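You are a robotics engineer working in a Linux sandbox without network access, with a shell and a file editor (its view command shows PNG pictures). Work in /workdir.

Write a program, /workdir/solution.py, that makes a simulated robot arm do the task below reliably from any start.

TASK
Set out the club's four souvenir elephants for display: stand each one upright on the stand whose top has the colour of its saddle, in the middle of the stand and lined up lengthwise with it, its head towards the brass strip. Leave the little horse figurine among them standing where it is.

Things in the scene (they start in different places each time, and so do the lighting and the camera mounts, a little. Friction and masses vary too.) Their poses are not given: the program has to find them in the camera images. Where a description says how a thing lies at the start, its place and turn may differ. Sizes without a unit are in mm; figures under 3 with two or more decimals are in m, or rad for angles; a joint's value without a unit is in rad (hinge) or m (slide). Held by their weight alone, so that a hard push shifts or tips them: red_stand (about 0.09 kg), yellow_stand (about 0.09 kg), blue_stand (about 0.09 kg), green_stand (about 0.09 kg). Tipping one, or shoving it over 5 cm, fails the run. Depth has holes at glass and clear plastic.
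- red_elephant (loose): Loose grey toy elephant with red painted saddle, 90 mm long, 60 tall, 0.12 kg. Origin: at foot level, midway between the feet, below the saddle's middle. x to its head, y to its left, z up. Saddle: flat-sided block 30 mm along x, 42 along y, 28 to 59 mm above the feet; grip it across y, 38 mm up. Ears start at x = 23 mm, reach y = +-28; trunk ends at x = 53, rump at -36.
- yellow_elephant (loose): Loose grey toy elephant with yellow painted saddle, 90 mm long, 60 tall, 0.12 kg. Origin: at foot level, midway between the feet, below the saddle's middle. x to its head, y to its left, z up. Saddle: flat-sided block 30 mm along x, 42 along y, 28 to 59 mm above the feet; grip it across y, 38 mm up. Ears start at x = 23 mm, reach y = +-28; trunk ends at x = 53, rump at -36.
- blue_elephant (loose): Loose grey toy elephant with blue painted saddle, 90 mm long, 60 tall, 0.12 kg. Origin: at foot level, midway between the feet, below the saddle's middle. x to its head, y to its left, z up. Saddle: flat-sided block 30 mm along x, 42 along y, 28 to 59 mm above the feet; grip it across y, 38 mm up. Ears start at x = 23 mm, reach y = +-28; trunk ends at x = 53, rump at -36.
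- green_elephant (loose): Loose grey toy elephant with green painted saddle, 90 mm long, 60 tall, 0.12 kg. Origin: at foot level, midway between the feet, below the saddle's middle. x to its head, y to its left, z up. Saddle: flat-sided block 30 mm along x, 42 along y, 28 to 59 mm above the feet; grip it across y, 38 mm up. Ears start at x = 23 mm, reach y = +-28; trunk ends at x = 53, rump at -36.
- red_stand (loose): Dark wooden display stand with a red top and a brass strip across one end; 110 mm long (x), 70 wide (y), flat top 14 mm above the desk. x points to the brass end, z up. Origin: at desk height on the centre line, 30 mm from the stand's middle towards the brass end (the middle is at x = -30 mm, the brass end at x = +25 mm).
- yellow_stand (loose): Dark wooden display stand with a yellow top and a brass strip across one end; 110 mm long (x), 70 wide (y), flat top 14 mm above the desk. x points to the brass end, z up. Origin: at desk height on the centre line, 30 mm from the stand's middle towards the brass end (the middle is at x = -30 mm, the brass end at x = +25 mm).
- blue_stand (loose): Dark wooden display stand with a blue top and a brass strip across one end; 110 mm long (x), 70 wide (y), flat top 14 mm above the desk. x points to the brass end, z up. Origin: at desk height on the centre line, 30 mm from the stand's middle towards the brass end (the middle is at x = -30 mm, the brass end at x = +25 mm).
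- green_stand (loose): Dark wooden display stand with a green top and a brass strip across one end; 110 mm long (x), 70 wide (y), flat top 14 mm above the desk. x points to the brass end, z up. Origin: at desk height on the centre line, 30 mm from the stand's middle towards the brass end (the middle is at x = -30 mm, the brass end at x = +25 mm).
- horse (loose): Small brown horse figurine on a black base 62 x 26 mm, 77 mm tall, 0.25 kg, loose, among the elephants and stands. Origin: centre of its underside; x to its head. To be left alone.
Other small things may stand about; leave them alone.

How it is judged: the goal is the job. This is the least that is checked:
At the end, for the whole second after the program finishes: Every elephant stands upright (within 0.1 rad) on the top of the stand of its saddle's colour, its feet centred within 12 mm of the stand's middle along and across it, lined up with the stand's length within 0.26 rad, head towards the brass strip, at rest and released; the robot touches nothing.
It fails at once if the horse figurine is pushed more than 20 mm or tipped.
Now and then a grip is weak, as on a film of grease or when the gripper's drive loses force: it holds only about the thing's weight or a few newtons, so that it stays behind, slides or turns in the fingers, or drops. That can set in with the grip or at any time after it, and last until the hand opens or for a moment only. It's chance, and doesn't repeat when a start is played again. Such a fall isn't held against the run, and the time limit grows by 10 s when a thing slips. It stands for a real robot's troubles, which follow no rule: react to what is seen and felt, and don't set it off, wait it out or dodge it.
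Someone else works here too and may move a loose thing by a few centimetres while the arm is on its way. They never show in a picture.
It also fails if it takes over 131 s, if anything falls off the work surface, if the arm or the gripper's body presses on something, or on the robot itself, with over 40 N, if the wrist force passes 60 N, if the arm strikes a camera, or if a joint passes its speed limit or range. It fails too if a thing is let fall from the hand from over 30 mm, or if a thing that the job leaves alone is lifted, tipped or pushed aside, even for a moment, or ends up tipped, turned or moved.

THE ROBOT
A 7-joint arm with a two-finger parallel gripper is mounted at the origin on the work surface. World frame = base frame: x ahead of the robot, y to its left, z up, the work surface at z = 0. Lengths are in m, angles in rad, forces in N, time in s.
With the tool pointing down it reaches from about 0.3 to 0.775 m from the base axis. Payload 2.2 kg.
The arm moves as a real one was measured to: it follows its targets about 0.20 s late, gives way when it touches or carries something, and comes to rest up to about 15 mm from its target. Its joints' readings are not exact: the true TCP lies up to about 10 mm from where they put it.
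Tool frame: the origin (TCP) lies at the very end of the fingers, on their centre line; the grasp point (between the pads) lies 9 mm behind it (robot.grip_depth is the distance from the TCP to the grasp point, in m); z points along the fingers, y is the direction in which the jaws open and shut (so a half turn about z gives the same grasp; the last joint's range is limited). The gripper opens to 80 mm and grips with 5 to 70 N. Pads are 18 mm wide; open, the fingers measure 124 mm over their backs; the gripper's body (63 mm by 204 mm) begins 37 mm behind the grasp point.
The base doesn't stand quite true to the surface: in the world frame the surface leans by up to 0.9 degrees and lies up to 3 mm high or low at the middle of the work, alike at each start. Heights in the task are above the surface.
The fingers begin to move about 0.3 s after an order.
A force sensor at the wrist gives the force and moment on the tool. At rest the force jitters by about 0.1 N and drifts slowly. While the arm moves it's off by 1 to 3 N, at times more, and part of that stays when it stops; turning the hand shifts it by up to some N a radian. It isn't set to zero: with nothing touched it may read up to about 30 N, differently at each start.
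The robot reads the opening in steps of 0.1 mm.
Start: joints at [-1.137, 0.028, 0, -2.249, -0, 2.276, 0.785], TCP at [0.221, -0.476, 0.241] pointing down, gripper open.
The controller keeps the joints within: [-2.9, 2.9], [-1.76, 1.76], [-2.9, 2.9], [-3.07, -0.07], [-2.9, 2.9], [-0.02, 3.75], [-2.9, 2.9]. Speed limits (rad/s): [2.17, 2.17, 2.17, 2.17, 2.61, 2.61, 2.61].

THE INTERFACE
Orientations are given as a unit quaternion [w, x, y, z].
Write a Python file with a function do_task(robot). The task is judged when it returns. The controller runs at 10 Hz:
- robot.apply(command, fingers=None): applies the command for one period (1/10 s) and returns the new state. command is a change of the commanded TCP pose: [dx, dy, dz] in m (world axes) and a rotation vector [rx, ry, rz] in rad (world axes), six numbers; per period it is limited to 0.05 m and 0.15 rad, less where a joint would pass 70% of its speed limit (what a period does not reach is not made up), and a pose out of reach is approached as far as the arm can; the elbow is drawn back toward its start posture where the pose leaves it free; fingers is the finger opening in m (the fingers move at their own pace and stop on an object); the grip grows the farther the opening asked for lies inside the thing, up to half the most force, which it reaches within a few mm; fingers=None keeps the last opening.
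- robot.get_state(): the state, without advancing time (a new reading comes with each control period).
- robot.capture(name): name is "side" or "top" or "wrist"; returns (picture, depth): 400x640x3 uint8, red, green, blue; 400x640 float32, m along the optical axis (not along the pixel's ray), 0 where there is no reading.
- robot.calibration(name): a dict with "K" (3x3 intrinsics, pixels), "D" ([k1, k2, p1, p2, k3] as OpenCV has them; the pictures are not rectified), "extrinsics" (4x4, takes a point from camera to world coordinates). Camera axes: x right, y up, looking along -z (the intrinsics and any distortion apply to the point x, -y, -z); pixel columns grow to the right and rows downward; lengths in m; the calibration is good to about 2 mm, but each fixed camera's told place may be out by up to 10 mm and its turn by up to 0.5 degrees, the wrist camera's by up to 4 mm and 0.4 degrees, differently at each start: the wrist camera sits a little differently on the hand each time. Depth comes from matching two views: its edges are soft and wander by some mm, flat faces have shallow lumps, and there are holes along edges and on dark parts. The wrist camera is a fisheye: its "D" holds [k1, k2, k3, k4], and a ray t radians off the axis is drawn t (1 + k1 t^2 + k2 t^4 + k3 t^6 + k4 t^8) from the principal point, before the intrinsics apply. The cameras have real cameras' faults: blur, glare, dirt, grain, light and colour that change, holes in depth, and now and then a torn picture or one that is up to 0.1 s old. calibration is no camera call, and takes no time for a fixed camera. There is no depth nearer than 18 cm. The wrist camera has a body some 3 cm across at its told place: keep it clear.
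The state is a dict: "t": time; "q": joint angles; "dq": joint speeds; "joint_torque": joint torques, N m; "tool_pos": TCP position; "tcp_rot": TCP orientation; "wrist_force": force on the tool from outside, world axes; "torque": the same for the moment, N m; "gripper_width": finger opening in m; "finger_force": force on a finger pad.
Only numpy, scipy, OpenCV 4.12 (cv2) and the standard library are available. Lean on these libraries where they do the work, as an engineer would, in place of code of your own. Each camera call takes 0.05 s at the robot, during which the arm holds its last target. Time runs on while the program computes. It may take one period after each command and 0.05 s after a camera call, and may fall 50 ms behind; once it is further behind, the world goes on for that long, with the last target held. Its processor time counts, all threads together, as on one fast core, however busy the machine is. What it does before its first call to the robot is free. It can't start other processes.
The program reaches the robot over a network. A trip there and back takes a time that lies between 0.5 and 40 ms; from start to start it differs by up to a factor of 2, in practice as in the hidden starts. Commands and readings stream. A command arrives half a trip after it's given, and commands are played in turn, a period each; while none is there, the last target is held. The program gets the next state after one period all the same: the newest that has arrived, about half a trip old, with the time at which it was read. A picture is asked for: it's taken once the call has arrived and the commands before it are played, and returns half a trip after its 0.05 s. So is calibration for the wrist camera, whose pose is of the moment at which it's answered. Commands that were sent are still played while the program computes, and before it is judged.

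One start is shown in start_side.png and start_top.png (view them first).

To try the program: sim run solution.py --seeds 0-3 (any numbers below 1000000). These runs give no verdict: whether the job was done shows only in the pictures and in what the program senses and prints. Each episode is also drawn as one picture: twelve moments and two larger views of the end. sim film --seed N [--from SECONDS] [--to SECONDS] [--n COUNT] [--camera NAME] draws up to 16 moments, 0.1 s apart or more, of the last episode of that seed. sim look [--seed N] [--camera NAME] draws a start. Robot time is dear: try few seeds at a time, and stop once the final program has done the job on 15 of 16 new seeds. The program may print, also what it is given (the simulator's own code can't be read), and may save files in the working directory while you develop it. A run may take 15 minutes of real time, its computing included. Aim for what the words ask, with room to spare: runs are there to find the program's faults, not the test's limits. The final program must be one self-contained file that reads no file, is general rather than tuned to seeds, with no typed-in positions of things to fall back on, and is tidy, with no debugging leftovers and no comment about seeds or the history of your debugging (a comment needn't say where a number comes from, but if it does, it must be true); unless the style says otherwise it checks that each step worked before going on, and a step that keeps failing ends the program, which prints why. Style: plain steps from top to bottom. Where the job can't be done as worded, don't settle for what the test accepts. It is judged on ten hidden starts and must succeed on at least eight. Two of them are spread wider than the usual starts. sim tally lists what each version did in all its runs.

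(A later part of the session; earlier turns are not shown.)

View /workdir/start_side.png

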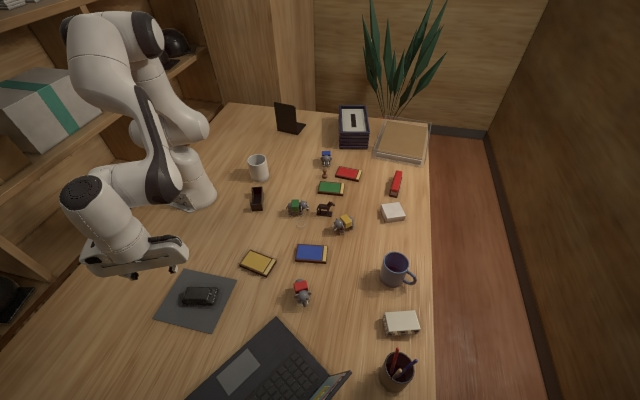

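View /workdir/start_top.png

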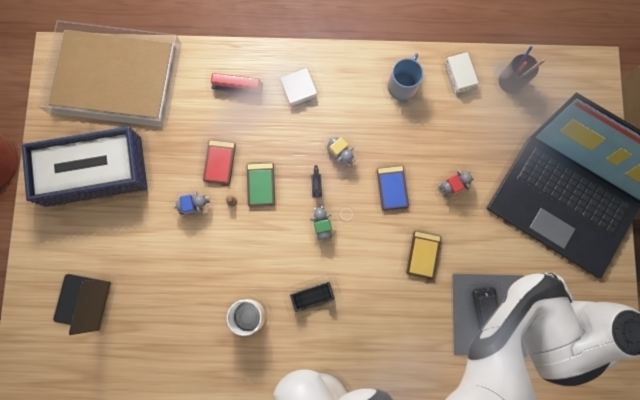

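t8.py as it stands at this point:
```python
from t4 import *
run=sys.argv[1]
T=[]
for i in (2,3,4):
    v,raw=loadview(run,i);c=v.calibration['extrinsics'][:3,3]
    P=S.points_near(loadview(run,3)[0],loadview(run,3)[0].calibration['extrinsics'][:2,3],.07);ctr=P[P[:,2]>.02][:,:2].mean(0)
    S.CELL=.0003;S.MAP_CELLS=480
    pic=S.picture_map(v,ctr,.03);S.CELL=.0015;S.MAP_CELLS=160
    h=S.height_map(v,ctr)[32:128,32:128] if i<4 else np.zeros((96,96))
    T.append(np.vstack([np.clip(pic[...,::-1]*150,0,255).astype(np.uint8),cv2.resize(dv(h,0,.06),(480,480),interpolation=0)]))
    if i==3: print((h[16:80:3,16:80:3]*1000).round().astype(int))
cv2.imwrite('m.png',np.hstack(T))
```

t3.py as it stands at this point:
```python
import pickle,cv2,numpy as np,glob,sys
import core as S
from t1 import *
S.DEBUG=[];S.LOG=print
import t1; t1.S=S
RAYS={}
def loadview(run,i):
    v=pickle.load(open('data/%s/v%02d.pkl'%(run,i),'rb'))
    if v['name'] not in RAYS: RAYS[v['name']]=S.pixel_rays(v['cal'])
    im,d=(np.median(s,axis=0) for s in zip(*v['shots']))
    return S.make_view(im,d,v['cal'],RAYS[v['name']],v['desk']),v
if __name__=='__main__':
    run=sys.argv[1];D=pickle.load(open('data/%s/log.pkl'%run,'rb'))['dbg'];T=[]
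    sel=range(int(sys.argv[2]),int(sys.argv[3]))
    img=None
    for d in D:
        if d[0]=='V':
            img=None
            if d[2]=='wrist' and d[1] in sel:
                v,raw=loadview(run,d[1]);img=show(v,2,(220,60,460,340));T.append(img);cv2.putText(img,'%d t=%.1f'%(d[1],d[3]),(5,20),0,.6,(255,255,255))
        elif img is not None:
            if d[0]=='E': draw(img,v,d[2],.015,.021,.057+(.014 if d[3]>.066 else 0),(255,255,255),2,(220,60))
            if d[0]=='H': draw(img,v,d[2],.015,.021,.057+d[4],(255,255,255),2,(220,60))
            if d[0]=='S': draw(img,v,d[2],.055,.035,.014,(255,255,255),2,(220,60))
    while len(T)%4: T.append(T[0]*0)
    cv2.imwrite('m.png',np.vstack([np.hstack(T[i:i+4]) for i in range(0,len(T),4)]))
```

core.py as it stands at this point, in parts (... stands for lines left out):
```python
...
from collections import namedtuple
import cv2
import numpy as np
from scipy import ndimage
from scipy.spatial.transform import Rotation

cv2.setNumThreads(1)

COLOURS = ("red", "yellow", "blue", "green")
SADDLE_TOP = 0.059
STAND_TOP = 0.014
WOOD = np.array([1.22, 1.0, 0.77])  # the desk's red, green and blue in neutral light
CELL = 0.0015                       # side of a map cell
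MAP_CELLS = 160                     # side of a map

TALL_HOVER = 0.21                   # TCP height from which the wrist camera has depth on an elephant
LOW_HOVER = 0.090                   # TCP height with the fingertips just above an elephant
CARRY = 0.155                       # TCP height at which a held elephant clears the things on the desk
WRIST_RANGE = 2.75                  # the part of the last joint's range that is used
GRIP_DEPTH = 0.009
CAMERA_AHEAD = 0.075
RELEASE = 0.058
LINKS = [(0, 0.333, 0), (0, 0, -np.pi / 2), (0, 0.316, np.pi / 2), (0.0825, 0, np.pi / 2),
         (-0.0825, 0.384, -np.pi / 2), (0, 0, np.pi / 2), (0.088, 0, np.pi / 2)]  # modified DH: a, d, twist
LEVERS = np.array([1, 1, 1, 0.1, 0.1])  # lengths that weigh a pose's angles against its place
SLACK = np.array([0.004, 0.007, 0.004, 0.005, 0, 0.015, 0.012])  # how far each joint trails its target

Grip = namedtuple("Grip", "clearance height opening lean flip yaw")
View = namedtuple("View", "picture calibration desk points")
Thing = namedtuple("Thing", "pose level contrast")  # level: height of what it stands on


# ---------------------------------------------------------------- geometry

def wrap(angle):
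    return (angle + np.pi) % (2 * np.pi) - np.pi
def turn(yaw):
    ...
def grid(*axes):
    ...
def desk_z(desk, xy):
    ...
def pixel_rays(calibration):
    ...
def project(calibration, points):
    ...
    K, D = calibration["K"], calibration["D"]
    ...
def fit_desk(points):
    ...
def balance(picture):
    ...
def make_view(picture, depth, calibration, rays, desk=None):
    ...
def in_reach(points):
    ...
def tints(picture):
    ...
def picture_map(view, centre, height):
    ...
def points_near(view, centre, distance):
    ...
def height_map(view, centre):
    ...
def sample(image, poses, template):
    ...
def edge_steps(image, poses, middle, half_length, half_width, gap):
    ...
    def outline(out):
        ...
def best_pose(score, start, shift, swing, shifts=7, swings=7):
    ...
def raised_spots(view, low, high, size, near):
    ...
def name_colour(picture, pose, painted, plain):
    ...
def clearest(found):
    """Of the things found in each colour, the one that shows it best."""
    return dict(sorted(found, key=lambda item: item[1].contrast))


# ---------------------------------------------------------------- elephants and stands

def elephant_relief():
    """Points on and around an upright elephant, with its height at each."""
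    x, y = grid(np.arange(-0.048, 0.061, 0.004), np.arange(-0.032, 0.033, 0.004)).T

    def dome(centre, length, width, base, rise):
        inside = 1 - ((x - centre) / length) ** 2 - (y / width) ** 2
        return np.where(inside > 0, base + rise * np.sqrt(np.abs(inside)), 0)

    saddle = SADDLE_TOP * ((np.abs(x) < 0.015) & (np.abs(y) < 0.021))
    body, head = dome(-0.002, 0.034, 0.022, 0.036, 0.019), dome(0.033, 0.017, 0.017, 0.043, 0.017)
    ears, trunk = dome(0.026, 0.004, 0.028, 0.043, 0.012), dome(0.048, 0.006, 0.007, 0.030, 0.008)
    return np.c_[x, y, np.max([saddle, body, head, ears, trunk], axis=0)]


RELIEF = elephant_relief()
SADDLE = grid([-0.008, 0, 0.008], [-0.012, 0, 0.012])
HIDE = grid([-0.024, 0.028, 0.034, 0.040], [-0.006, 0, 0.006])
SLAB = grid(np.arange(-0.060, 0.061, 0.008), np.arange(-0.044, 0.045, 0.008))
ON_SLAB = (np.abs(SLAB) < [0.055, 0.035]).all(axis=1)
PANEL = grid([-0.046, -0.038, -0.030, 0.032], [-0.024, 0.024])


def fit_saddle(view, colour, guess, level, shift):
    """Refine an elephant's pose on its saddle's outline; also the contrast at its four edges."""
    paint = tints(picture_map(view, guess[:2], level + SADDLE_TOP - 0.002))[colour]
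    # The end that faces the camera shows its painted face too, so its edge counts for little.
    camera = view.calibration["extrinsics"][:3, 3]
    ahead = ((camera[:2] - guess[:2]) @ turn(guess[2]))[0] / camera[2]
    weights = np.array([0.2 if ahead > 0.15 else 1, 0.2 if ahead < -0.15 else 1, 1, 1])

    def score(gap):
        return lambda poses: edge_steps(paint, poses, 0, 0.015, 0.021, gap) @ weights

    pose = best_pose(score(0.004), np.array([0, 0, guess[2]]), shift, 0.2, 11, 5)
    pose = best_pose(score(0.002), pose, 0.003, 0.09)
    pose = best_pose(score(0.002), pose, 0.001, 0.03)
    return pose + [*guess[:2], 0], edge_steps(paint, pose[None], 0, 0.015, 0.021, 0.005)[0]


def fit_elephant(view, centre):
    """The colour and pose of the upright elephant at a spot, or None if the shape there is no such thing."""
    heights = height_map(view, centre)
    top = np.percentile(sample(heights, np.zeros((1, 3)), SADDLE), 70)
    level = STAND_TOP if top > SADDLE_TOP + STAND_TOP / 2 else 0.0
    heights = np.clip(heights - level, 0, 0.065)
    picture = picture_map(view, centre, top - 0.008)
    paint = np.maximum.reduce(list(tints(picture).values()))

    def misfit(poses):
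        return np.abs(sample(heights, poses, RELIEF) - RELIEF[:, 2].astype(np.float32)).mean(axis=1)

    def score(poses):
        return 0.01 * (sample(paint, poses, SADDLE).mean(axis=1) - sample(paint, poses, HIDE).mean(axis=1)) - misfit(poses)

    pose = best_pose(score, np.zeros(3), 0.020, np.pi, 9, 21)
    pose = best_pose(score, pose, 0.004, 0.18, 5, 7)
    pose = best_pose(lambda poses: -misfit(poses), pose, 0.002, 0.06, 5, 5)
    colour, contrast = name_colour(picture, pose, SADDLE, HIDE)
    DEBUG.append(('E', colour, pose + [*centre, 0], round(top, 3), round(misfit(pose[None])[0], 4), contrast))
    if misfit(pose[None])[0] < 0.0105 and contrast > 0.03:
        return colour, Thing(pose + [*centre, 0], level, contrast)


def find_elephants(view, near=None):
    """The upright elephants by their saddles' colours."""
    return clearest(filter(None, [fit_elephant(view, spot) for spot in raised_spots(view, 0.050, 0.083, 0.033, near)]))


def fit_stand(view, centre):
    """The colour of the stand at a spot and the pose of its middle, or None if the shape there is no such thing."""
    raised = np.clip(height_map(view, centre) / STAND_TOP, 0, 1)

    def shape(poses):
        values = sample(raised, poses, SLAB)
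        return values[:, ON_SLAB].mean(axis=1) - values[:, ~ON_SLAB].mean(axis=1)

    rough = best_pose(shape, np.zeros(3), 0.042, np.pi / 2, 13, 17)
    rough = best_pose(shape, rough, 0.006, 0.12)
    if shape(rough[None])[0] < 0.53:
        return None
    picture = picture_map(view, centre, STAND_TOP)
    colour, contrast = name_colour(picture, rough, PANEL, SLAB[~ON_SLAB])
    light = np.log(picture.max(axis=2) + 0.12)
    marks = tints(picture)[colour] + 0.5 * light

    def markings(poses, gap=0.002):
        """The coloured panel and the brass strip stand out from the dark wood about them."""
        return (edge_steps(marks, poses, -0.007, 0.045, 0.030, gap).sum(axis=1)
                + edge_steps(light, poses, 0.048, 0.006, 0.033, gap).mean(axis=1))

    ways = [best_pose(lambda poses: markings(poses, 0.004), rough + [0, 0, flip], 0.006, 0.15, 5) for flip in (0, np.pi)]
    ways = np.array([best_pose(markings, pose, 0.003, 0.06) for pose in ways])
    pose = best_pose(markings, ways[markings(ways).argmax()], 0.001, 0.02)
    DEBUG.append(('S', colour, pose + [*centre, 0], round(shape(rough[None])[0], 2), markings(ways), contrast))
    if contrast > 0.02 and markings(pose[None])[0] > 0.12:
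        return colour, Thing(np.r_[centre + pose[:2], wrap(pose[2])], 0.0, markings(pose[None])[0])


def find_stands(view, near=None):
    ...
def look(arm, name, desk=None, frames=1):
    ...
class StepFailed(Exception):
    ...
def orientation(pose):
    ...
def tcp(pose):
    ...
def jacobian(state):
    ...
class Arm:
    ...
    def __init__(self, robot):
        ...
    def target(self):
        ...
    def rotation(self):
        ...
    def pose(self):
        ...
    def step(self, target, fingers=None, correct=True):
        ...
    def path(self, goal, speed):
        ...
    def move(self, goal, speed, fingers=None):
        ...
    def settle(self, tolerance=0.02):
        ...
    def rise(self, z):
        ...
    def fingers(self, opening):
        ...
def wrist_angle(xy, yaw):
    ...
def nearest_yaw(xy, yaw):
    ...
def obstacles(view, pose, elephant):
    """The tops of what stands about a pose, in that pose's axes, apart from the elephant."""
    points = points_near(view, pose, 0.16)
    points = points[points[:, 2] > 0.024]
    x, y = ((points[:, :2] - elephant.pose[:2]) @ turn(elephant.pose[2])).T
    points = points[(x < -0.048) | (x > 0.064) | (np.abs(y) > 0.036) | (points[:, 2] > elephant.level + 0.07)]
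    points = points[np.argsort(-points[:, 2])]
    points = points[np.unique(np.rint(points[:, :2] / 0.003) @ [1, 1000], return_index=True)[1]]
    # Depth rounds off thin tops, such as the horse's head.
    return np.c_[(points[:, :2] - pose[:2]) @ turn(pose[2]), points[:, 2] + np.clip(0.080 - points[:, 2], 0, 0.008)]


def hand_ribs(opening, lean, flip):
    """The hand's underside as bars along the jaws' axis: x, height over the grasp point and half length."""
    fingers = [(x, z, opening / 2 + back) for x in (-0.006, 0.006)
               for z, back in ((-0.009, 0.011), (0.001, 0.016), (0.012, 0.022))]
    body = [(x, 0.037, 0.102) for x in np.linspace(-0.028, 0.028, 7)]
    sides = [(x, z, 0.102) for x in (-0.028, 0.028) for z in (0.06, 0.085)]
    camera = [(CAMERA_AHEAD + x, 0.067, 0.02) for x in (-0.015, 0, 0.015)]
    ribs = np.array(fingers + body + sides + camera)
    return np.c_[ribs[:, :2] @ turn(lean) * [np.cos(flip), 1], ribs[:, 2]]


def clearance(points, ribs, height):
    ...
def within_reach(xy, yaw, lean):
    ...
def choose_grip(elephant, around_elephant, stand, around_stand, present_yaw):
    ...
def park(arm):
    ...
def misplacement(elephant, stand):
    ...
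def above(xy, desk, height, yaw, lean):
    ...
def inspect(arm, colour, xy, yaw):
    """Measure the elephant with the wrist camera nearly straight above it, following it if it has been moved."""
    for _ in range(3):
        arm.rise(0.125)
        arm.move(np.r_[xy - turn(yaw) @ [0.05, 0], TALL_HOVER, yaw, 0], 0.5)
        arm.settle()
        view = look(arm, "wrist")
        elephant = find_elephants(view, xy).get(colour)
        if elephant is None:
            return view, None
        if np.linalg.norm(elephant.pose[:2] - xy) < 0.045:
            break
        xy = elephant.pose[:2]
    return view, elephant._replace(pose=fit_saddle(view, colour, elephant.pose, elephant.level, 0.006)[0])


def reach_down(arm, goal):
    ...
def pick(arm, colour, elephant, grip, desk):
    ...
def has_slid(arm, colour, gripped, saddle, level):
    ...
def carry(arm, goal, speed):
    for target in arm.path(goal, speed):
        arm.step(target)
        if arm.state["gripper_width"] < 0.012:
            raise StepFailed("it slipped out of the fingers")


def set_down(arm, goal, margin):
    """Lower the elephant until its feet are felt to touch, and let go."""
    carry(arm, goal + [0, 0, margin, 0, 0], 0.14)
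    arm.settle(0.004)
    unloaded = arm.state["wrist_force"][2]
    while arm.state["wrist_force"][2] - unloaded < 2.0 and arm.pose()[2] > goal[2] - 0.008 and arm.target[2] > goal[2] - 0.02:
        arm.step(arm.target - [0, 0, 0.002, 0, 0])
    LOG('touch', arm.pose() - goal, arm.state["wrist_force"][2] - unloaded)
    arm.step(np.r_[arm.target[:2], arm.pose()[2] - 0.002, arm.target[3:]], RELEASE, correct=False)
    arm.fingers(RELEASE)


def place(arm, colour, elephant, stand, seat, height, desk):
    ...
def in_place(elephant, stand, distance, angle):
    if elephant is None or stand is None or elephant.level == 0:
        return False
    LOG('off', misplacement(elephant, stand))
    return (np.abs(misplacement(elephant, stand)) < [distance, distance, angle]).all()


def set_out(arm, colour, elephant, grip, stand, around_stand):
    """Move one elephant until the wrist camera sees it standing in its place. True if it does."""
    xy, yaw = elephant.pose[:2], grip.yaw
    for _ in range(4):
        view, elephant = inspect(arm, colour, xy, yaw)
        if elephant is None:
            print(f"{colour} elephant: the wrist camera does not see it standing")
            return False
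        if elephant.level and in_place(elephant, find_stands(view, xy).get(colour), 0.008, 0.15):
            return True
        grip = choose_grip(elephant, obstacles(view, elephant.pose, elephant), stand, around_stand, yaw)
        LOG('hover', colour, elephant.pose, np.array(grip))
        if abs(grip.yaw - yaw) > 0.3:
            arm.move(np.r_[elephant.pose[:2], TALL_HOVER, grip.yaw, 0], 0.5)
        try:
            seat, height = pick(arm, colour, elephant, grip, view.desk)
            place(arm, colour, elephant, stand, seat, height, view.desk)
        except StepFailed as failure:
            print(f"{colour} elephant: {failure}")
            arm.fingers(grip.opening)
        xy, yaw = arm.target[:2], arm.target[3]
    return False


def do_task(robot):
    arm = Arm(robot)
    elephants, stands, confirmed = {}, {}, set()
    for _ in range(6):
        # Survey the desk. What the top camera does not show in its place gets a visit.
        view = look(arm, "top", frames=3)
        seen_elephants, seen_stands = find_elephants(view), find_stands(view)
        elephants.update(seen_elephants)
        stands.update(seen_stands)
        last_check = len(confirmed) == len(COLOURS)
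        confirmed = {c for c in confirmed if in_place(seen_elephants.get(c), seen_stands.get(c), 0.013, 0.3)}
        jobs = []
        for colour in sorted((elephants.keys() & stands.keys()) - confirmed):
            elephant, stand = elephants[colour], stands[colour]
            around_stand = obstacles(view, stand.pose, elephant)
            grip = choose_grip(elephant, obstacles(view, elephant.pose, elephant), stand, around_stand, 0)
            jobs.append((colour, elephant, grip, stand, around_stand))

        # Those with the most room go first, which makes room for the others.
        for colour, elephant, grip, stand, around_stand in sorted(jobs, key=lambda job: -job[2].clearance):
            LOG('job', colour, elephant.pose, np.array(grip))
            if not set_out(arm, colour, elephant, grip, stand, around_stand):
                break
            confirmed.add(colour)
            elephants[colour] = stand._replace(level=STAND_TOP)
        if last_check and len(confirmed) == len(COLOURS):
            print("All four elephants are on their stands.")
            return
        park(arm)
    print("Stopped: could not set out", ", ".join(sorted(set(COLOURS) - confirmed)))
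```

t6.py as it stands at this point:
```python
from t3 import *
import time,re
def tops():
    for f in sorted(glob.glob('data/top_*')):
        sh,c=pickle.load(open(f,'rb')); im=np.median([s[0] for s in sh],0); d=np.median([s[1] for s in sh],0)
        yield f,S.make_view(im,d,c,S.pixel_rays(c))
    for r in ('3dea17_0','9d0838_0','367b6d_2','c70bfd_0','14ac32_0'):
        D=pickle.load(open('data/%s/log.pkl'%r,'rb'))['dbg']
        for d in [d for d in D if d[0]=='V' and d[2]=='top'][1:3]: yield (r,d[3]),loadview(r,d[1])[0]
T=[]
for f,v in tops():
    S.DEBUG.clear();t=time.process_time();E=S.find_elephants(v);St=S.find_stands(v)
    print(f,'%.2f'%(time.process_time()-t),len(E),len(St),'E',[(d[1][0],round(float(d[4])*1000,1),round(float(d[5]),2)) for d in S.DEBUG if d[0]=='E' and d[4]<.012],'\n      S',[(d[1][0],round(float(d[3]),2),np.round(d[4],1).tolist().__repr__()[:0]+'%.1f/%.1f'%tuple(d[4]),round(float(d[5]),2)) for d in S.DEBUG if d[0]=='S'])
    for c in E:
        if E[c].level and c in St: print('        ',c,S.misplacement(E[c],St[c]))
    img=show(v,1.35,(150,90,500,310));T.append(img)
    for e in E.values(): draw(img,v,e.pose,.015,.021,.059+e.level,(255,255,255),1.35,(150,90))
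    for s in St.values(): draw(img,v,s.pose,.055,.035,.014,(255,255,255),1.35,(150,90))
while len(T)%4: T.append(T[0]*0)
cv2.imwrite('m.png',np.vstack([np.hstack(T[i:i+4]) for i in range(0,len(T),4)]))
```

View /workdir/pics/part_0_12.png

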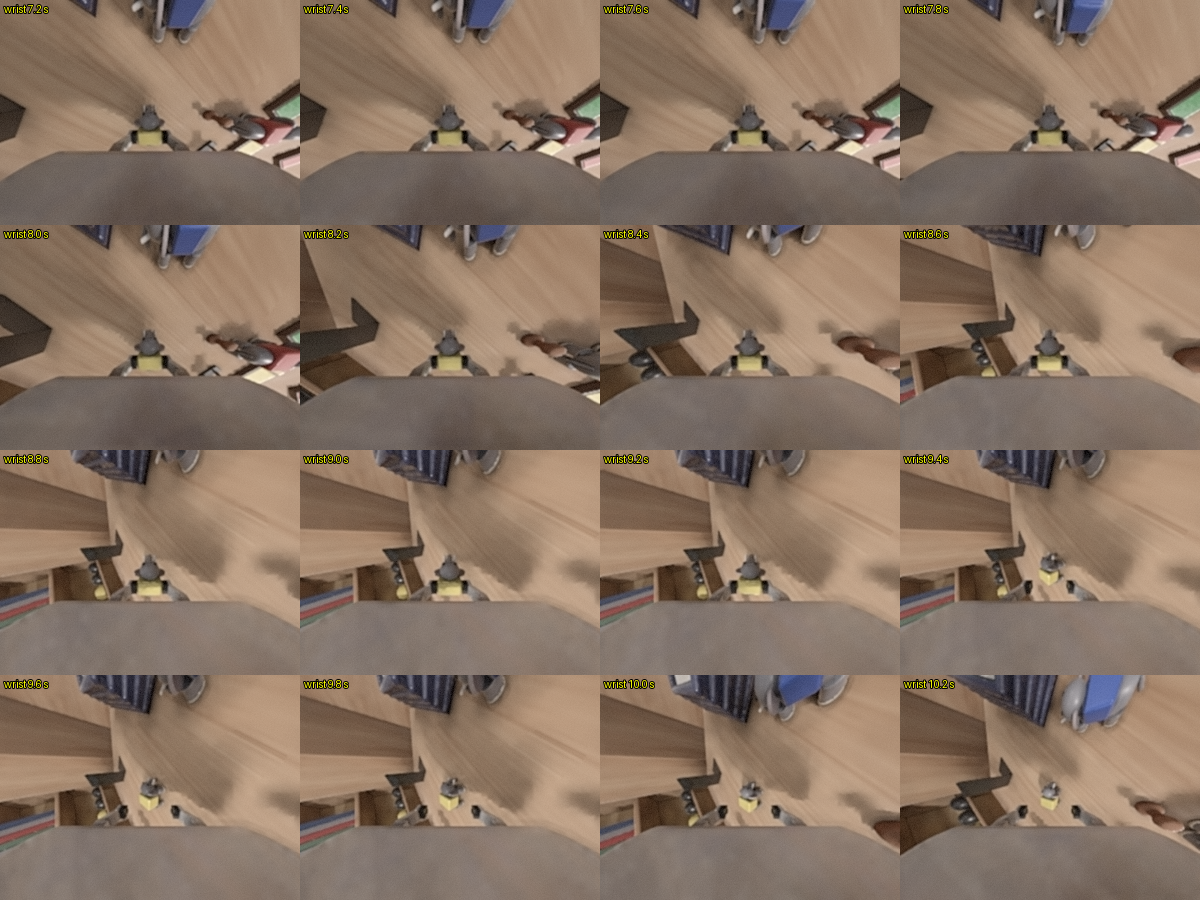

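```bash
cd /workdir; cat > topple.py <<'E'

def topple(arm,colour,sign):
    view=look(arm,'top',frames=3); e=find_elephants(view)[colour]
    yaw=nearest_yaw(e.pose,wrap(2*e.pose[2])/2)
    view,e=inspect(arm,colour,e.pose[:2],yaw)
    arm.move(above(e.pose,view.desk,.058,yaw,0),.15); arm.settle(.003); arm.fingers(0.0)
    arm.move(arm.target+[0,0,.008,0,0],.1)
    ax=np.r_[turn(e.pose[2])@[sign,0],0]; side=np.cross(ax,[0,0,1])
    for _ in range(8): arm.robot.apply(np.r_[0,0,0,.095*ax])
    for _ in range(3): s=arm.robot.apply(np.zeros(6))
    f=s['wrist_force'][2];down=0
    while s['wrist_force'][2]-f<1.2 and down<.035: s=arm.robot.apply(np.r_[0,0,-.002,0,0,0]);down+=.002
    print('down',down)
    for _ in range(7): arm.robot.apply(np.zeros(6),.08)
    for _ in range(6): arm.robot.apply(np.r_[.01*side+[0,0,.004],0,0,0])
    for _ in range(8): arm.robot.apply(np.r_[0,0,.012,-.095*ax])
    for _ in range(4): arm.state=arm.robot.apply(np.zeros(6))
    arm.targets=[arm.pose()]*4
    return e.pose[:2]+.015*side[:2],yaw,view.desk
E
(cat core.py topple.py; cat <<'E'
def do_task(robot):
    arm=Arm(robot)
    xy,yaw,desk=topple(arm,'yellow',1)
    for z,back in ((.21,.05),(.19,.075),(.07,.075)):
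        arm.move(np.r_[xy-turn(yaw)@[back,0],z,yaw,0],.3);arm.settle();look(arm,'wrist',desk if z<.1 else None)
    park(arm);look(arm,'top',frames=3)
E
cat wrap.py) > exp.py; sim run exp.py --seeds 12 | tail -6; python3 t8.py $(ls -t data | head -1)
```

View /workdir/m.png

```text
  peaks (forces smoothed over 0.04 s; joint_speed as a share of its limit): {'wrist_N': 17.39, 'joint_speed': 0.47}
  printed:
    down 0.002
    rec 14ac32_3
seed 12 drawn, picture: /workdir/pics/film_32_12.png
1 run
[[ 0  0  0 -1  0  0  0  0  0  0  0  2  6 23  1  0  0 -1  0  0  0  0]
 [ 0  0  0  0  0  0  0  0  1  1  6 29 38 38  5  0  0  0  0  0  0  0]
 [ 0  0  0  0  0  0  7 14 13 29 35 38 39 39 37  1  0  0  0  0  0  0]
 [ 0  0  0  0  0  5 18 15 34 38 38 39 39 38 36  3  0  0  0  0  0  0]
 [ 0  0  0  0  2 17 30 33 34 39 39 38 37 32 15  2  0  1  0  0  0  0]
 [ 0  0  0  2 12 32 35 36 37 37 37 35 19 12  2  0  0  0  0  0  0  0]
 [ 0  0  0  9 23 35 37 38 41 39 36 32 19  0  0  0  0  0  0  0  0  0]
 [ 0  0  0 10 29 35 39 41 42 42 39 37 33  0  0  0  0  0  0  0  0  0]
 [ 0  0  2 16 40 42 43 43 43 43 42 39 36 10  1  0  0 34  2  0  0  0]
 [ 0  1 14 37 42 43 43 43 43 45 44 41 38 34  2 38 43 45 32  1  0  1]
 [ 0  1 13 30 42 44 44 44 44 45 46 44 40 38 41 45 46 46 46  3  0  0]
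 [ 0  1  6 23 39 45 45 45 45 45 46 45 42 45 45 46 46 45 44 35  1  0]
 [ 0  0  2 15 37 43 45 45 45 45 44 43 41 46 46 45 44 43 37 33  5  0]
 [ 0  0  0 10 28 35 46 46 44 42 42 41 39 39 44 43 36 24 18  6  1  0]
 [ 0  0  0  1 16 32 41 41 38 40 53 52 48 36 38 37 18 10  1  0  0  0]
 [ 0  0  0  0  9  0 25 29 40 53 49 43 42 36  0  0  2  0  0  0  0  0]
 [ 0  0  0  0  0  3  6 29 43 44 44 44 42 39 32  0  1 33  0  0  1  0]
 [ 0  0  0  0  0  0  4 31 40 44 44 44 43 40 33  1 36 36 34  0  0  0]
 [ 0  0  0  0  0  0  5 24 40 42 44 43 42 39 37 36 36 34 31 12  0  0]
 [ 0  0  0  0  0  0  3 15 32 39 41 41 39 35 37 39 33 27 14  7  1  0]
 [ 0  0  0  1  0  0  0 10 31 34 37 38 33 27  3 31 22  8  4  0  0  0]
 [ 0  0  0  0  0  0  0  9 15  1 23 22 16  8 13 20  4  2  0  0  1  0]]
```

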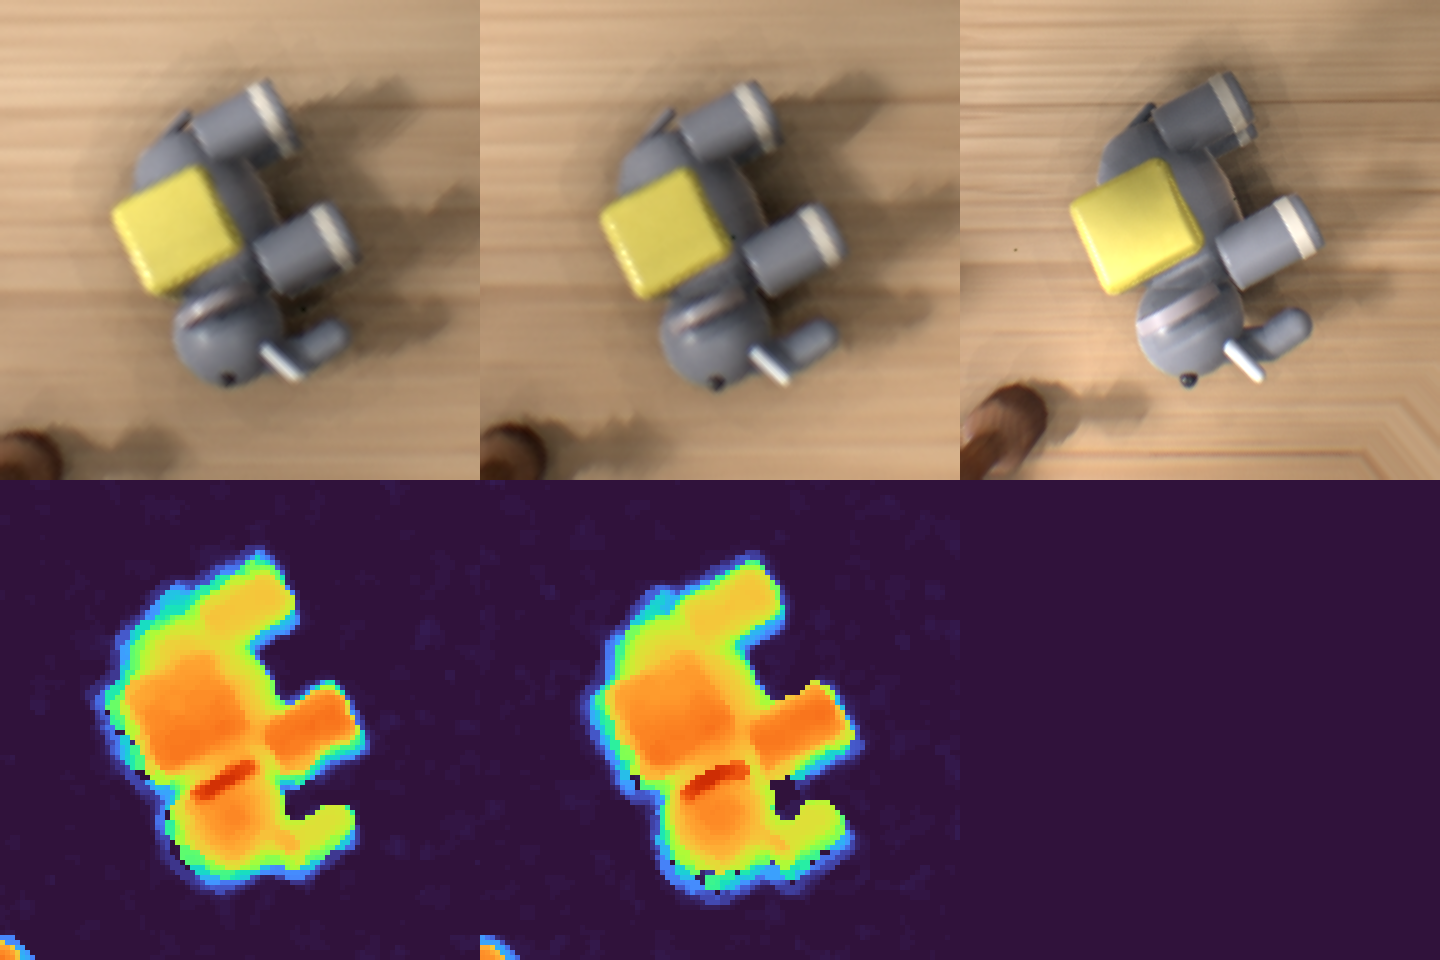

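```bash
cd /workdir; cp core.py core_v1.py; python3 - <<'E'
s=open('core.py').read()
s=s.replace('''Thing = namedtuple("Thing", "pose level contrast")  # level: height of what it stands on''','''Thing = namedtuple("Thing", "pose level contrast side")  # level: height of what it stands on''')
a=s.index("def elephant_relief("); b=s.index("SLAB = grid")
s=s[:a]+'''def dome(x, y, centre, radii):
    """The height of an ellipsoid's top over each point, 0 beside it."""
    inside = 1 - ((x - centre[0]) / radii[0]) ** 2 - ((y - centre[1]) / radii[1]) ** 2
    return np.where(inside > 0, centre[2] + radii[2] * np.sqrt(np.abs(inside)), 0)


def upright_shape():
    x, y = grid(np.arange(-48, 61, 4), np.arange(-32, 33, 4)).T  # mm
    heights = np.max([59 * ((np.abs(x) < 15) & (np.abs(y) < 21)),     # saddle
                      dome(x, y, (-2, 0, 36), (34, 22, 19)),          # body
                      dome(x, y, (33, 0, 43), (17, 17, 17)),          # head
                      dome(x, y, (26, 0, 43), (4, 28, 12)),           # ears
                      dome(x, y, (48, 0, 30), (6, 7, 8))], axis=0)    # trunk
    return Shape(np.c_[x, y] / 1000, heights / 1000, SADDLE_TOP, grid([-0.008, 0, 0.008], [-0.012, 0, 0.012]),
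                 grid([-0.024, 0.028, 0.034, 0.040], [-0.006, 0, 0.006]))


def fallen_shape(side):
    """An elephant on its side, its back towards side * y. The origin is 30 mm from the soles."""
    x, y = grid(np.arange(-44, 61, 4), np.arange(-36, 37, 4)).T  # mm
    flank = np.max([21 * ((np.abs(x) < 15) & (y > -2) & (y < 29)),                   # saddle
                    dome(x, y, (-2, 6, 0), (34, 19, 20)),                            # body
                    dome(x, y, (33, 14, 0), (16, 16, 17)),                           # head
                    dome(x, y, (26, 14, 16), (4, 12, 12)),                           # ear
                    dome(x, y, (47, -6, 0), (6, 13, 6)),                             # trunk
                    dome(np.abs(x), 0, (20, 0, 12), (9, 1, 9)) * (np.abs(y + 15) < 15)], axis=0)  # legs
    heights = np.where(flank > 0, flank + 23 + 0.15 * x, 0)  # the lower ear props the head up
    return Shape(np.c_[x, side * y] / 1000, heights / 1000, FLANK_TOP,
                 grid([-0.008, 0, 0.008], side * np.array([0.006, 0.014, 0.022])),
                 np.vstack([grid([-0.02, 0.02], side * np.array([-0.018, -0.01])), grid([0.034, 0.04], [side * 0.014])]))


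SHAPES = {0: upright_shape(), 1: fallen_shape(1), -1: fallen_shape(-1)}
'''+s[b:]
s=s.replace('''View = namedtuple(''','''Shape = namedtuple("Shape", "points heights top saddle hide")
View = namedtuple(''').replace("STAND_TOP = 0.014\n","STAND_TOP = 0.014\nFLANK_TOP = 0.044\nSWING = 0.68\n")
s=s.replace('''def fit_saddle(view, colour, guess, level, shift):
    """Refine an elephant's pose on its saddle's outline; also the contrast at its four edges."""
    paint = tints(picture_map(view, guess[:2], level + SADDLE_TOP - 0.002))[colour]''','''def fit_saddle(view, colour, guess, level, shift, top=SADDLE_TOP, half_width=0.021):
    """Refine a saddle's pose on the outline of its upper face; also the contrast at its four edges."""
    paint = tints(picture_map(view, guess[:2], level + top - 0.002))[colour]''').replace("0, 0.015, 0.021, gap)","0, 0.015, half_width, gap)").replace("0, 0.015, 0.021, 0.005)","0, 0.015, half_width, 0.005)")
a=s.index("def fit_elephant("); b=s.index("def fit_stand(")
s=s[:a]+'''def fit_shape(shape, heights, paint):
    """The pose at which a shape fits a height map and a map of paint best, and the mean misfit in height."""
    def misfit(poses):
        return np.abs(sample(heights, poses, shape.points) - shape.heights.astype(np.float32)).mean(axis=1)

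    def score(poses):
        contrast = sample(paint, poses, shape.saddle).mean(axis=1) - sample(paint, poses, shape.hide).mean(axis=1)
        return 0.01 * contrast - misfit(poses)

    pose = best_pose(score, np.zeros(3), 0.024, np.pi, 9, 21)
    pose = best_pose(score, pose, 0.004, 0.18, 5, 7)
    pose = best_pose(lambda poses: -misfit(poses), pose, 0.002, 0.06, 5, 5)
    return pose, misfit(pose[None])[0]


def fit_elephant(view, centre):
    """The colour and pose of the elephant at a spot, upright or fallen, or None if the shape there is none."""
    heights = height_map(view, centre)
    top = np.percentile(sample(heights, np.zeros((1, 3)), SHAPES[0].saddle), 70)
    picture = picture_map(view, centre, top - 0.008)
    paint = np.maximum.reduce(list(tints(picture).values()))
    fits = []
    for side, shape in SHAPES.items():
        level = STAND_TOP if top > shape.top + STAND_TOP / 2 else 0.0
        if abs(top - level - shape.top) < 0.011:
            pose, misfit = fit_shape(shape, np.clip(heights - level, 0, 0.065), paint)
            fits.append((misfit / shape.top, side, level, pose))
    misfit, side, level, pose = min(fits, default=(1, 0, 0, np.zeros(3)))
    colour, contrast = name_colour(picture, pose, SHAPES[side].saddle, SHAPES[side].hide)
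    DEBUG.append(('E', colour, pose + [*centre, 0], round(top, 3), round(misfit, 3), contrast, side, [round(float(f[0]), 3) for f in fits]))
    if misfit < 0.18 and contrast > 0.03:
        return colour, Thing(pose + [*centre, 0], level, contrast, side)


def find_elephants(view, near=None):
    """The elephants by their saddles' colours."""
    return clearest(filter(None, [fit_elephant(view, spot) for spot in raised_spots(view, 0.036, 0.083, 0.033, near)]))


'''+s[b:]
s=s.replace("0.0, markings(pose[None])[0])","0.0, markings(pose[None])[0], 0)")
s=s.replace("    return view, elephant._replace(pose=fit_saddle(view, colour, elephant.pose, elephant.level, 0.006)[0])","""    if elephant.side:
        saddle = np.r_[turn(elephant.pose[2]) @ [0, elephant.side * 0.0135], 0]
        pose = fit_saddle(view, colour, elephant.pose + saddle, elephant.level, 0.006, FLANK_TOP, 0.0155)[0] - saddle
    else:
        pose = fit_saddle(view, colour, elephant.pose, elephant.level, 0.006)[0]
    return view, elephant._replace(pose=pose)""")
s=s.replace("    ribs = np.array(fingers + body + sides + camera)","    wrist = [(x, z, 0.05) for x in (-0.046, 0.046) for z in (0.11, 0.13, 0.15)]\n    ribs = np.array(fingers + body + sides + camera + wrist)")
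s=s.replace("points = points[points[:, 2] > 0.024]","points = points[points[:, 2] > 0.022]")
s=s.replace("def set_down(arm, goal, margin):","def set_down(arm, goal, margin, opening=RELEASE):").replace("""arm.target[3:]], RELEASE, correct=False)
    arm.fingers(RELEASE)""","""arm.target[3:]], opening, correct=False)
    arm.fingers(opening)""")
s=s.replace("stand is None or elephant.level == 0:","stand is None or elephant.level == 0 or elephant.side:")
s=s.replace('''def set_out(arm, colour, elephant, grip, stand, around_stand):''','''def free_place(survey, elephant, near, leans):
    """The nearest bare place, and a hand yaw, with room for the hand at each of the leans."""
    places = grid(np.arange(0.30, 0.66, 0.03), np.arange(-0.42, 0.43, 0.03))
    for xy in places[np.argsort(np.linalg.norm(places - near[:2], axis=1))]:
        ground = points_near(survey, xy, 0.065)
        ground = ground[np.linalg.norm(ground[:, :2] - elephant.pose[:2], axis=1) > 0.06]
        if not 0.4 < np.linalg.norm(xy) < 0.64 or len(ground) < 500 or (ground[:, 2] > 0.008).sum() > 10:
            continue
        points = obstacles(survey, np.r_[xy, 0], elephant)
        for yaw in near[3] + np.array([0, 0.5, -0.5, 1, -1, 1.5, -1.5, 2, -2, 2.5, -2.5]):
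            turned = np.c_[points[:, :2] @ turn(yaw), points[:, 2]]
            if abs(wrist_angle(xy, yaw)) < 1.9 and all(
                    within_reach(xy, yaw, lean) and clearance(turned, hand_ribs(0.072, lean, 0), 0.018) > 0.015
                    for lean in leans):
                return xy, yaw
    raise StepFailed("there is no free place to stand it up")


def stand_up(arm, colour, elephant, survey):
    """Grip a fallen elephant across its upper legs and swing it onto its feet in a free place.

    Where the hand has no room to lean over it, it is first moved as it lies. Returns where it stands.
    """
    surveyed, xy = elephant, elephant.pose[:2]
    back = elephant.pose[2] + elephant.side * np.pi / 2
    yaw = wrist_angle(xy, 0) - wrap(2 * wrist_angle(xy, back)) / 2
    for _ in range(2):
        view, elephant = inspect(arm, colour, xy, yaw)
        if elephant is None or not elephant.side:
            return xy
        back = elephant.pose[2] + elephant.side * np.pi / 2
        yaw += wrap(2 * (back - yaw)) / 2
        swing = np.copysign(SWING, np.cos(back - yaw))
        legs = np.r_[elephant.pose[:2] - turn(back) @ [0.020, 0] - turn(yaw) @ [0, arm.side_bias], yaw]
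        tops = sample(height_map(view, legs[:2]), np.array([[0, 0, yaw]]), grid([-0.005, 0, 0.005], [-0.02, 0.02]))
        height = tops.reshape(3, 2).max(axis=0).mean() - 0.005
        around = obstacles(view, legs, elephant)
        leans = [lean for lean in (swing, 0) if within_reach(legs, yaw, lean)
                 and clearance(around, hand_ribs(0.072, lean, 0), height) > 0.004]
        LOG('fallen', elephant, height, leans)
        if not leans:
            raise StepFailed("it has fallen where there is no room for the hand")
        lean = leans[0]
        grip = above(legs, view.desk, height, yaw, lean)
        xy, last_yaw = free_place(survey, surveyed, grip, [-swing] if lean else [swing, -swing])
        LOG('free', xy, last_yaw)

        arm.move(np.r_[grip[:2], 0.13, yaw, lean], 0.2, 0.072)
        arm.move(grip + [0, 0, 0.035, 0, 0], 0.15)
        arm.settle(0.003)
        reach_down(arm, grip)
        arm.fingers(0.0)
        LOG('legs', arm.state["gripper_width"], arm.pose() - grip, arm.state['q'])
        if abs(arm.state["gripper_width"] - 0.058) > 0.005:
            raise StepFailed("the fingers did not close on its legs")
        carry(arm, above(grip, view.desk, CARRY, yaw, lean), 0.15)
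        goal = above(xy, view.desk, 0.018 if lean else height - elephant.level, last_yaw, -lean)
        carry(arm, above(goal, view.desk, CARRY, last_yaw, -lean), 0.25)
        set_down(arm, goal, 0.015, 0.074)
        LOG('down', arm.state['q'])
        arm.move(arm.target - np.r_[orientation(arm.target).apply([0, 0, 0.05]), 0, 0], 0.12)
        yaw = last_yaw
        xy = xy + turn(yaw) @ [0.02 * np.sign(swing), 0]
        if lean:
            break
    return xy


def set_out(arm, colour, xy, yaw, stand, around_stand):''')
s=s.replace("    xy, yaw = elephant.pose[:2], grip.yaw\n    for _ in range(4):","    for _ in range(4):")
s=s.replace("""        if elephant is None:
            print(f"{colour} elephant: the wrist""","""        if elephant is None or elephant.side:
            print(f"{colour} elephant: the wrist""")
s=s.replace("key=lambda job: -job[2].clearance):","key=lambda job: (not job[1].side, -job[2].clearance)):")
s=s.replace("""            if not set_out(arm, colour, elephant, grip, stand, around_stand):
""","""            xy, yaw = elephant.pose[:2], grip.yaw
            if elephant.side:
                try:
                    xy, yaw = stand_up(arm, colour, elephant, view), arm.target[3]
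                except StepFailed as failure:
                    print(f"{colour} elephant: {failure}")
                    arm.fingers(0.074)
                    break
            if not set_out(arm, colour, xy, yaw, stand, around_stand):
""")
open('core.py','w').write(s)
E
sed -i 's/if d\[0\]==.E. and d\[4\]<.012/if d[0]=="E" and d[4]<.22/; s/round(float(d\[4\])\*1000,1),round(float(d\[5\]),2))/d[6],d[7],round(float(d[5]),2))/' t6.py
OMP_NUM_THREADS=1 python3 t6.py | grep -v -e '^   ' | cut -c1-300
cat > t9.py <<'E'
from t3 import *
for i in (2,3,5):
    v,raw=loadview('14ac32_3',i);S.DEBUG.clear();print(S.find_elephants(v,None if i==5 else np.array([.43,.27])).get('yellow'))
    for d in S.DEBUG: print('   ',d)
E
python3 t9.py
```

```text
data/top_14ac32.pkl 1.29 4 4 E [('b', 0, [0.118, 0.182, 0.204], 0.42), ('r', 0, [0.114, 0.193, 0.188], 0.43), ('y', 0, [0.1, 0.184, 0.181], 0.45), ('g', 0, [0.105, 0.185, 0.177], 0.38)] 
data/top_367b6d.pkl 1.13 4 4 E [('y', 0, [0.108, 0.177, 0.19], 0.35), ('b', 0, [0.125, 0.175, 0.19], 0.38), ('r', 0, [0.101, 0.176, 0.183], 0.21), ('g', 0, [0.1, 0.174, 0.178], 0.29)] 
data/top_3dea17.pkl 1.11 4 4 E [('y', 0, [0.105, 0.178, 0.188], 0.26), ('r', 0, [0.11, 0.177, 0.191], 0.3), ('g', 0, [0.096, 0.183, 0.183], 0.28), ('b', 0, [0.115, 0.182, 0.179], 0.16)] 
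data/top_638252.pkl 1.20 4 4 E [('y', 0, [0.109, 0.186, 0.182], 0.45), ('b', 0, [0.097, 0.183, 0.161], 0.52), ('g', 0, [0.103, 0.194, 0.175], 0.47), ('r', 0, [0.102, 0.177, 0.185], 0.5), ('y', 0, [0.13, 0.23, 0.212], 0.1), ('y', 0, [0.117, 0.284, 0.318], 0.12)] 
data/top_729a07.pkl 1.18 4 4 E [('r', 0, [0.103, 0.18, 0.177], 0.37), ('b', 0, [0.107, 0.179, 0.175], 0.49), ('y', 0, [0.099, 0.172, 0.181], 0.53), ('g', 0, [0.104, 0.177, 0.182], 0.43), ('b', 0, [0.12, 0.339, 0.281], 0.11)] 
data/top_9d0838.pkl 0.98 4 4 E [('y', 0, [0.116, 0.199, 0.191], 0.65), ('r', 0, [0.101, 0.188, 0.176], 0.93), ('g', 0, [0.099, 0.173, 0.203], 0.69), ('b', 0, [0.095, 0.186, 0.188], 0.73)] 
data/top_ba632d.pkl 1.45 4 4 E [('b', 0, [0.098, 0.175, 0.175], 0.5), ('r', 0, [0.109, 0.18, 0.172], 0.48), ('y', 0, [0.115, 0.194, 0.18], 0.53), ('g', 0, [0.118, 0.185, 0.201], 0.4)] 
data/top_bdf322.pkl 1.15 4 4 E [('y', 0, [0.109, 0.176, 0.19], 0.48), ('g', 0, [0.108, 0.182, 0.184], 0.45), ('b', 0, [0.107, 0.188, 0.179], 0.49), ('r', 0, [0.096, 0.179, 0.184], 0.51)] 
data/top_c70bfd.pkl 1.10 4 4 E [('b', 0, [0.106, 0.171, 0.194], 0.47), ('y', 0, [0.108, 0.176, 0.175], 0.5), ('g', 0, [0.107, 0.185, 0.186], 0.38), ('r', 0, [0.112, 0.182, 0.184], 0.46), ('y', 0, [0.215, 0.265, 0.267], 0.07)] 
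data/top_cfd970.pkl 0.98 4 4 E [('y', 0, [0.104, 0.183, 0.176], 0.39), ('r', 0, [0.1, 0.182, 0.167], 0.42), ('b', 0, [0.108, 0.172, 0.189], 0.45), ('g', 0, [0.106, 0.181, 0.176], 0.34)] 
data/top_eb3929.pkl 1.13 4 4 E [('y', 0, [0.102, 0.185, 0.174], 0.47), ('r', 0, [0.093, 0.174, 0.179], 0.49), ('b', 0, [0.118, 0.181, 0.172], 0.42), ('g', 0, [0.111, 0.183, 0.19], 0.26)] 
data/top_fbaf90.pkl 1.06 4 4 E [('r', 0, [0.11, 0.179, 0.186], 0.32), ('y', 0, [0.121, 0.197, 0.177], 0.43), ('b', 0, [0.115, 0.182, 0.187], 0.34), ('g', 0, [0.109, 0.185, 0.179], 0.36), ('b', 0, [0.21, 0.261, 0.258], 0.07)] 
('3dea17_0', 78.875) 1.04 4 4 E [('r', 0, [0.103], 0.21), ('y', 0, [0.1], 0.08), ('g', 0, [0.098], 0.2), ('b', 0, [0.105], 0.23), ('b', 0, [0.199, 0.23, 0.218], 0.06)] 
('3dea17_0', 84.5) 1.01 4 4 E [('y', 0, [0.105], 0.06), ('r', 0, [0.111], 0.19), ('g', 0, [0.104], 0.2), ('b', 0, [0.108], 0.16), ('b', 0, [0.219, 0.239, 0.238], 0.16), ('b', 0, [0.201, 0.234, 0.222], 0.05)] 
('9d0838_0', 56.8667) 1.25 4 4 E [('y', 0, [0.113, 0.197, 0.188], 0.59), ('b', 0, [0.107], 0.76), ('r', 0, [0.113], 0.91), ('g', 0, [0.116], 0.76)] 
('9d0838_0', 67.9667) 1.26 4 4 E [('y', 0, [0.109, 0.196, 0.189], 0.64), ('g', 0, [0.107], 0.78), ('r', 0, [0.105], 0.9), ('b', 0, [0.102], 0.8)] 
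('367b6d_2', 94.475) 1.39 4 4 E [('r', 0, [0.099], 0.39), ('y', 0, [0.107], 0.34), ('g', 0, [0.095], 0.38), ('b', 0, [0.119], 0.3)] 
('c70bfd_0', 73.2333) 1.26 4 4 E [('r', 0, [0.112], 0.48), ('y', 0, [0.106], 0.45), ('b', 0, [0.089], 0.42), ('g', 0, [0.105], 0.39), ('b', 0, [0.214, 0.265, 0.265], 0.04)] 
('14ac32_0', 71.4583) 0.86 4 4 E [('r', 0, [0.102], 0.41), ('y', 0, [0.093], 0.43), ('b', 0, [0.097], 0.41), ('g', 0, [0.103], 0.42)] 
Thing(pose=array([0.46 , 0.261, 0.434]), level=0.0, contrast=np.float32(0.662412), side=-1)
    ('E', 'yellow', array([0.46 , 0.261, 0.434]), np.float32(0.044), np.float32(0.091), np.float32(0.662412), -1, [0.208, 0.091])
    ('E', 'yellow', array([0.476, 0.259, 2.707]), np.float32(0.042), np.float32(0.205), np.float32(0.65011626), 1, [0.205, 0.28])
    ('E', 'yellow', array([0.46 , 0.263, 0.434]), np.float32(0.045), np.float32(0.106), np.float32(0.6505609), -1, [0.184, 0.106])
Thing(pose=array([0.46 , 0.263, 0.464]), level=0.0, contrast=np.float32(0.6702384), side=-1)
    ('E', 'yellow', array([0.46 , 0.263, 0.464]), np.float32(0.045), np.float32(0.101), np.float32(0.6702384), -1, [0.205, 0.101])
    ('E', 'yellow', array([0.476, 0.259, 2.707]), np.float32(0.041), np.float32(0.215), np.float32(0.6493929), 1, [0.215, 0.286])
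    ('E', 'yellow', array([0.459, 0.263, 0.434]), np.float32(0.045), np.float32(0.099), np.float32(0.67014647), -1, [0.198, 0.099])
Thing(pose=array([0.453, 0.265, 0.464]), level=0.0, contrast=np.float32(0.4736191), side=-1)
    ('E', 'red', array([ 0.569,  0.126, -0.808]), np.float32(0.06), np.float32(0.108), np.float32(0.42673078), 0, [0.108, 0.191, 0.19])
    ('E', 'blue', array([0.586, 0.376, 2.199]), np.float32(0.058), np.float32(0.114), np.float32(0.4092775), 0, [0.114, 0.187, 0.194])
    ('E', 'green', array([ 0.518, -0.163, -1.451]), np.float32(0.057), np.float32(0.106), np.float32(0.39278165), 0, [0.106, 0.192, 0.177])
    ('E', 'yellow', array([0.453, 0.265, 0.464]), np.float32(0.043), np.float32(0.138), np.float32(0.4736191), -1, [0.207, 0.138])
    ('E', 'red', array([0.779, 0.181, 1.347]), np.float32(0.046), np.float32(0.235), np.float32(0.33554614), 1, [0.235, 0.258])
    ('E', 'yellow', array([ 0.479,  0.101, -2.887]), np.float32(0.049), np.float32(0.217), np.float32(0.03498676), 0, [0.217, 0.273, 0.271])
    ('E', 'blue', array([0.266, 0.542, 0.   ]), np.float32(0.09), 1, np.float32(0.07319096), 0, [])
    ('E', 'blue', array([ 0.208,  0.224, -3.082]), np.float32(0.06), np.float32(0.268), np.float32(0.0403044), 0, [0.268, 0.344, 0.33])
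    ('E', 'yellow', array([0.519, 0.468, 0.   ]), np.float32(0.089), 1, np.float32(0.01592435), 0, [])
    ('E', 'blue', array([ 0.79 , -0.216,  1.347]), np.float32(0.077), np.float32(0.248), np.float32(0.23131241), 0, [0.248])
```

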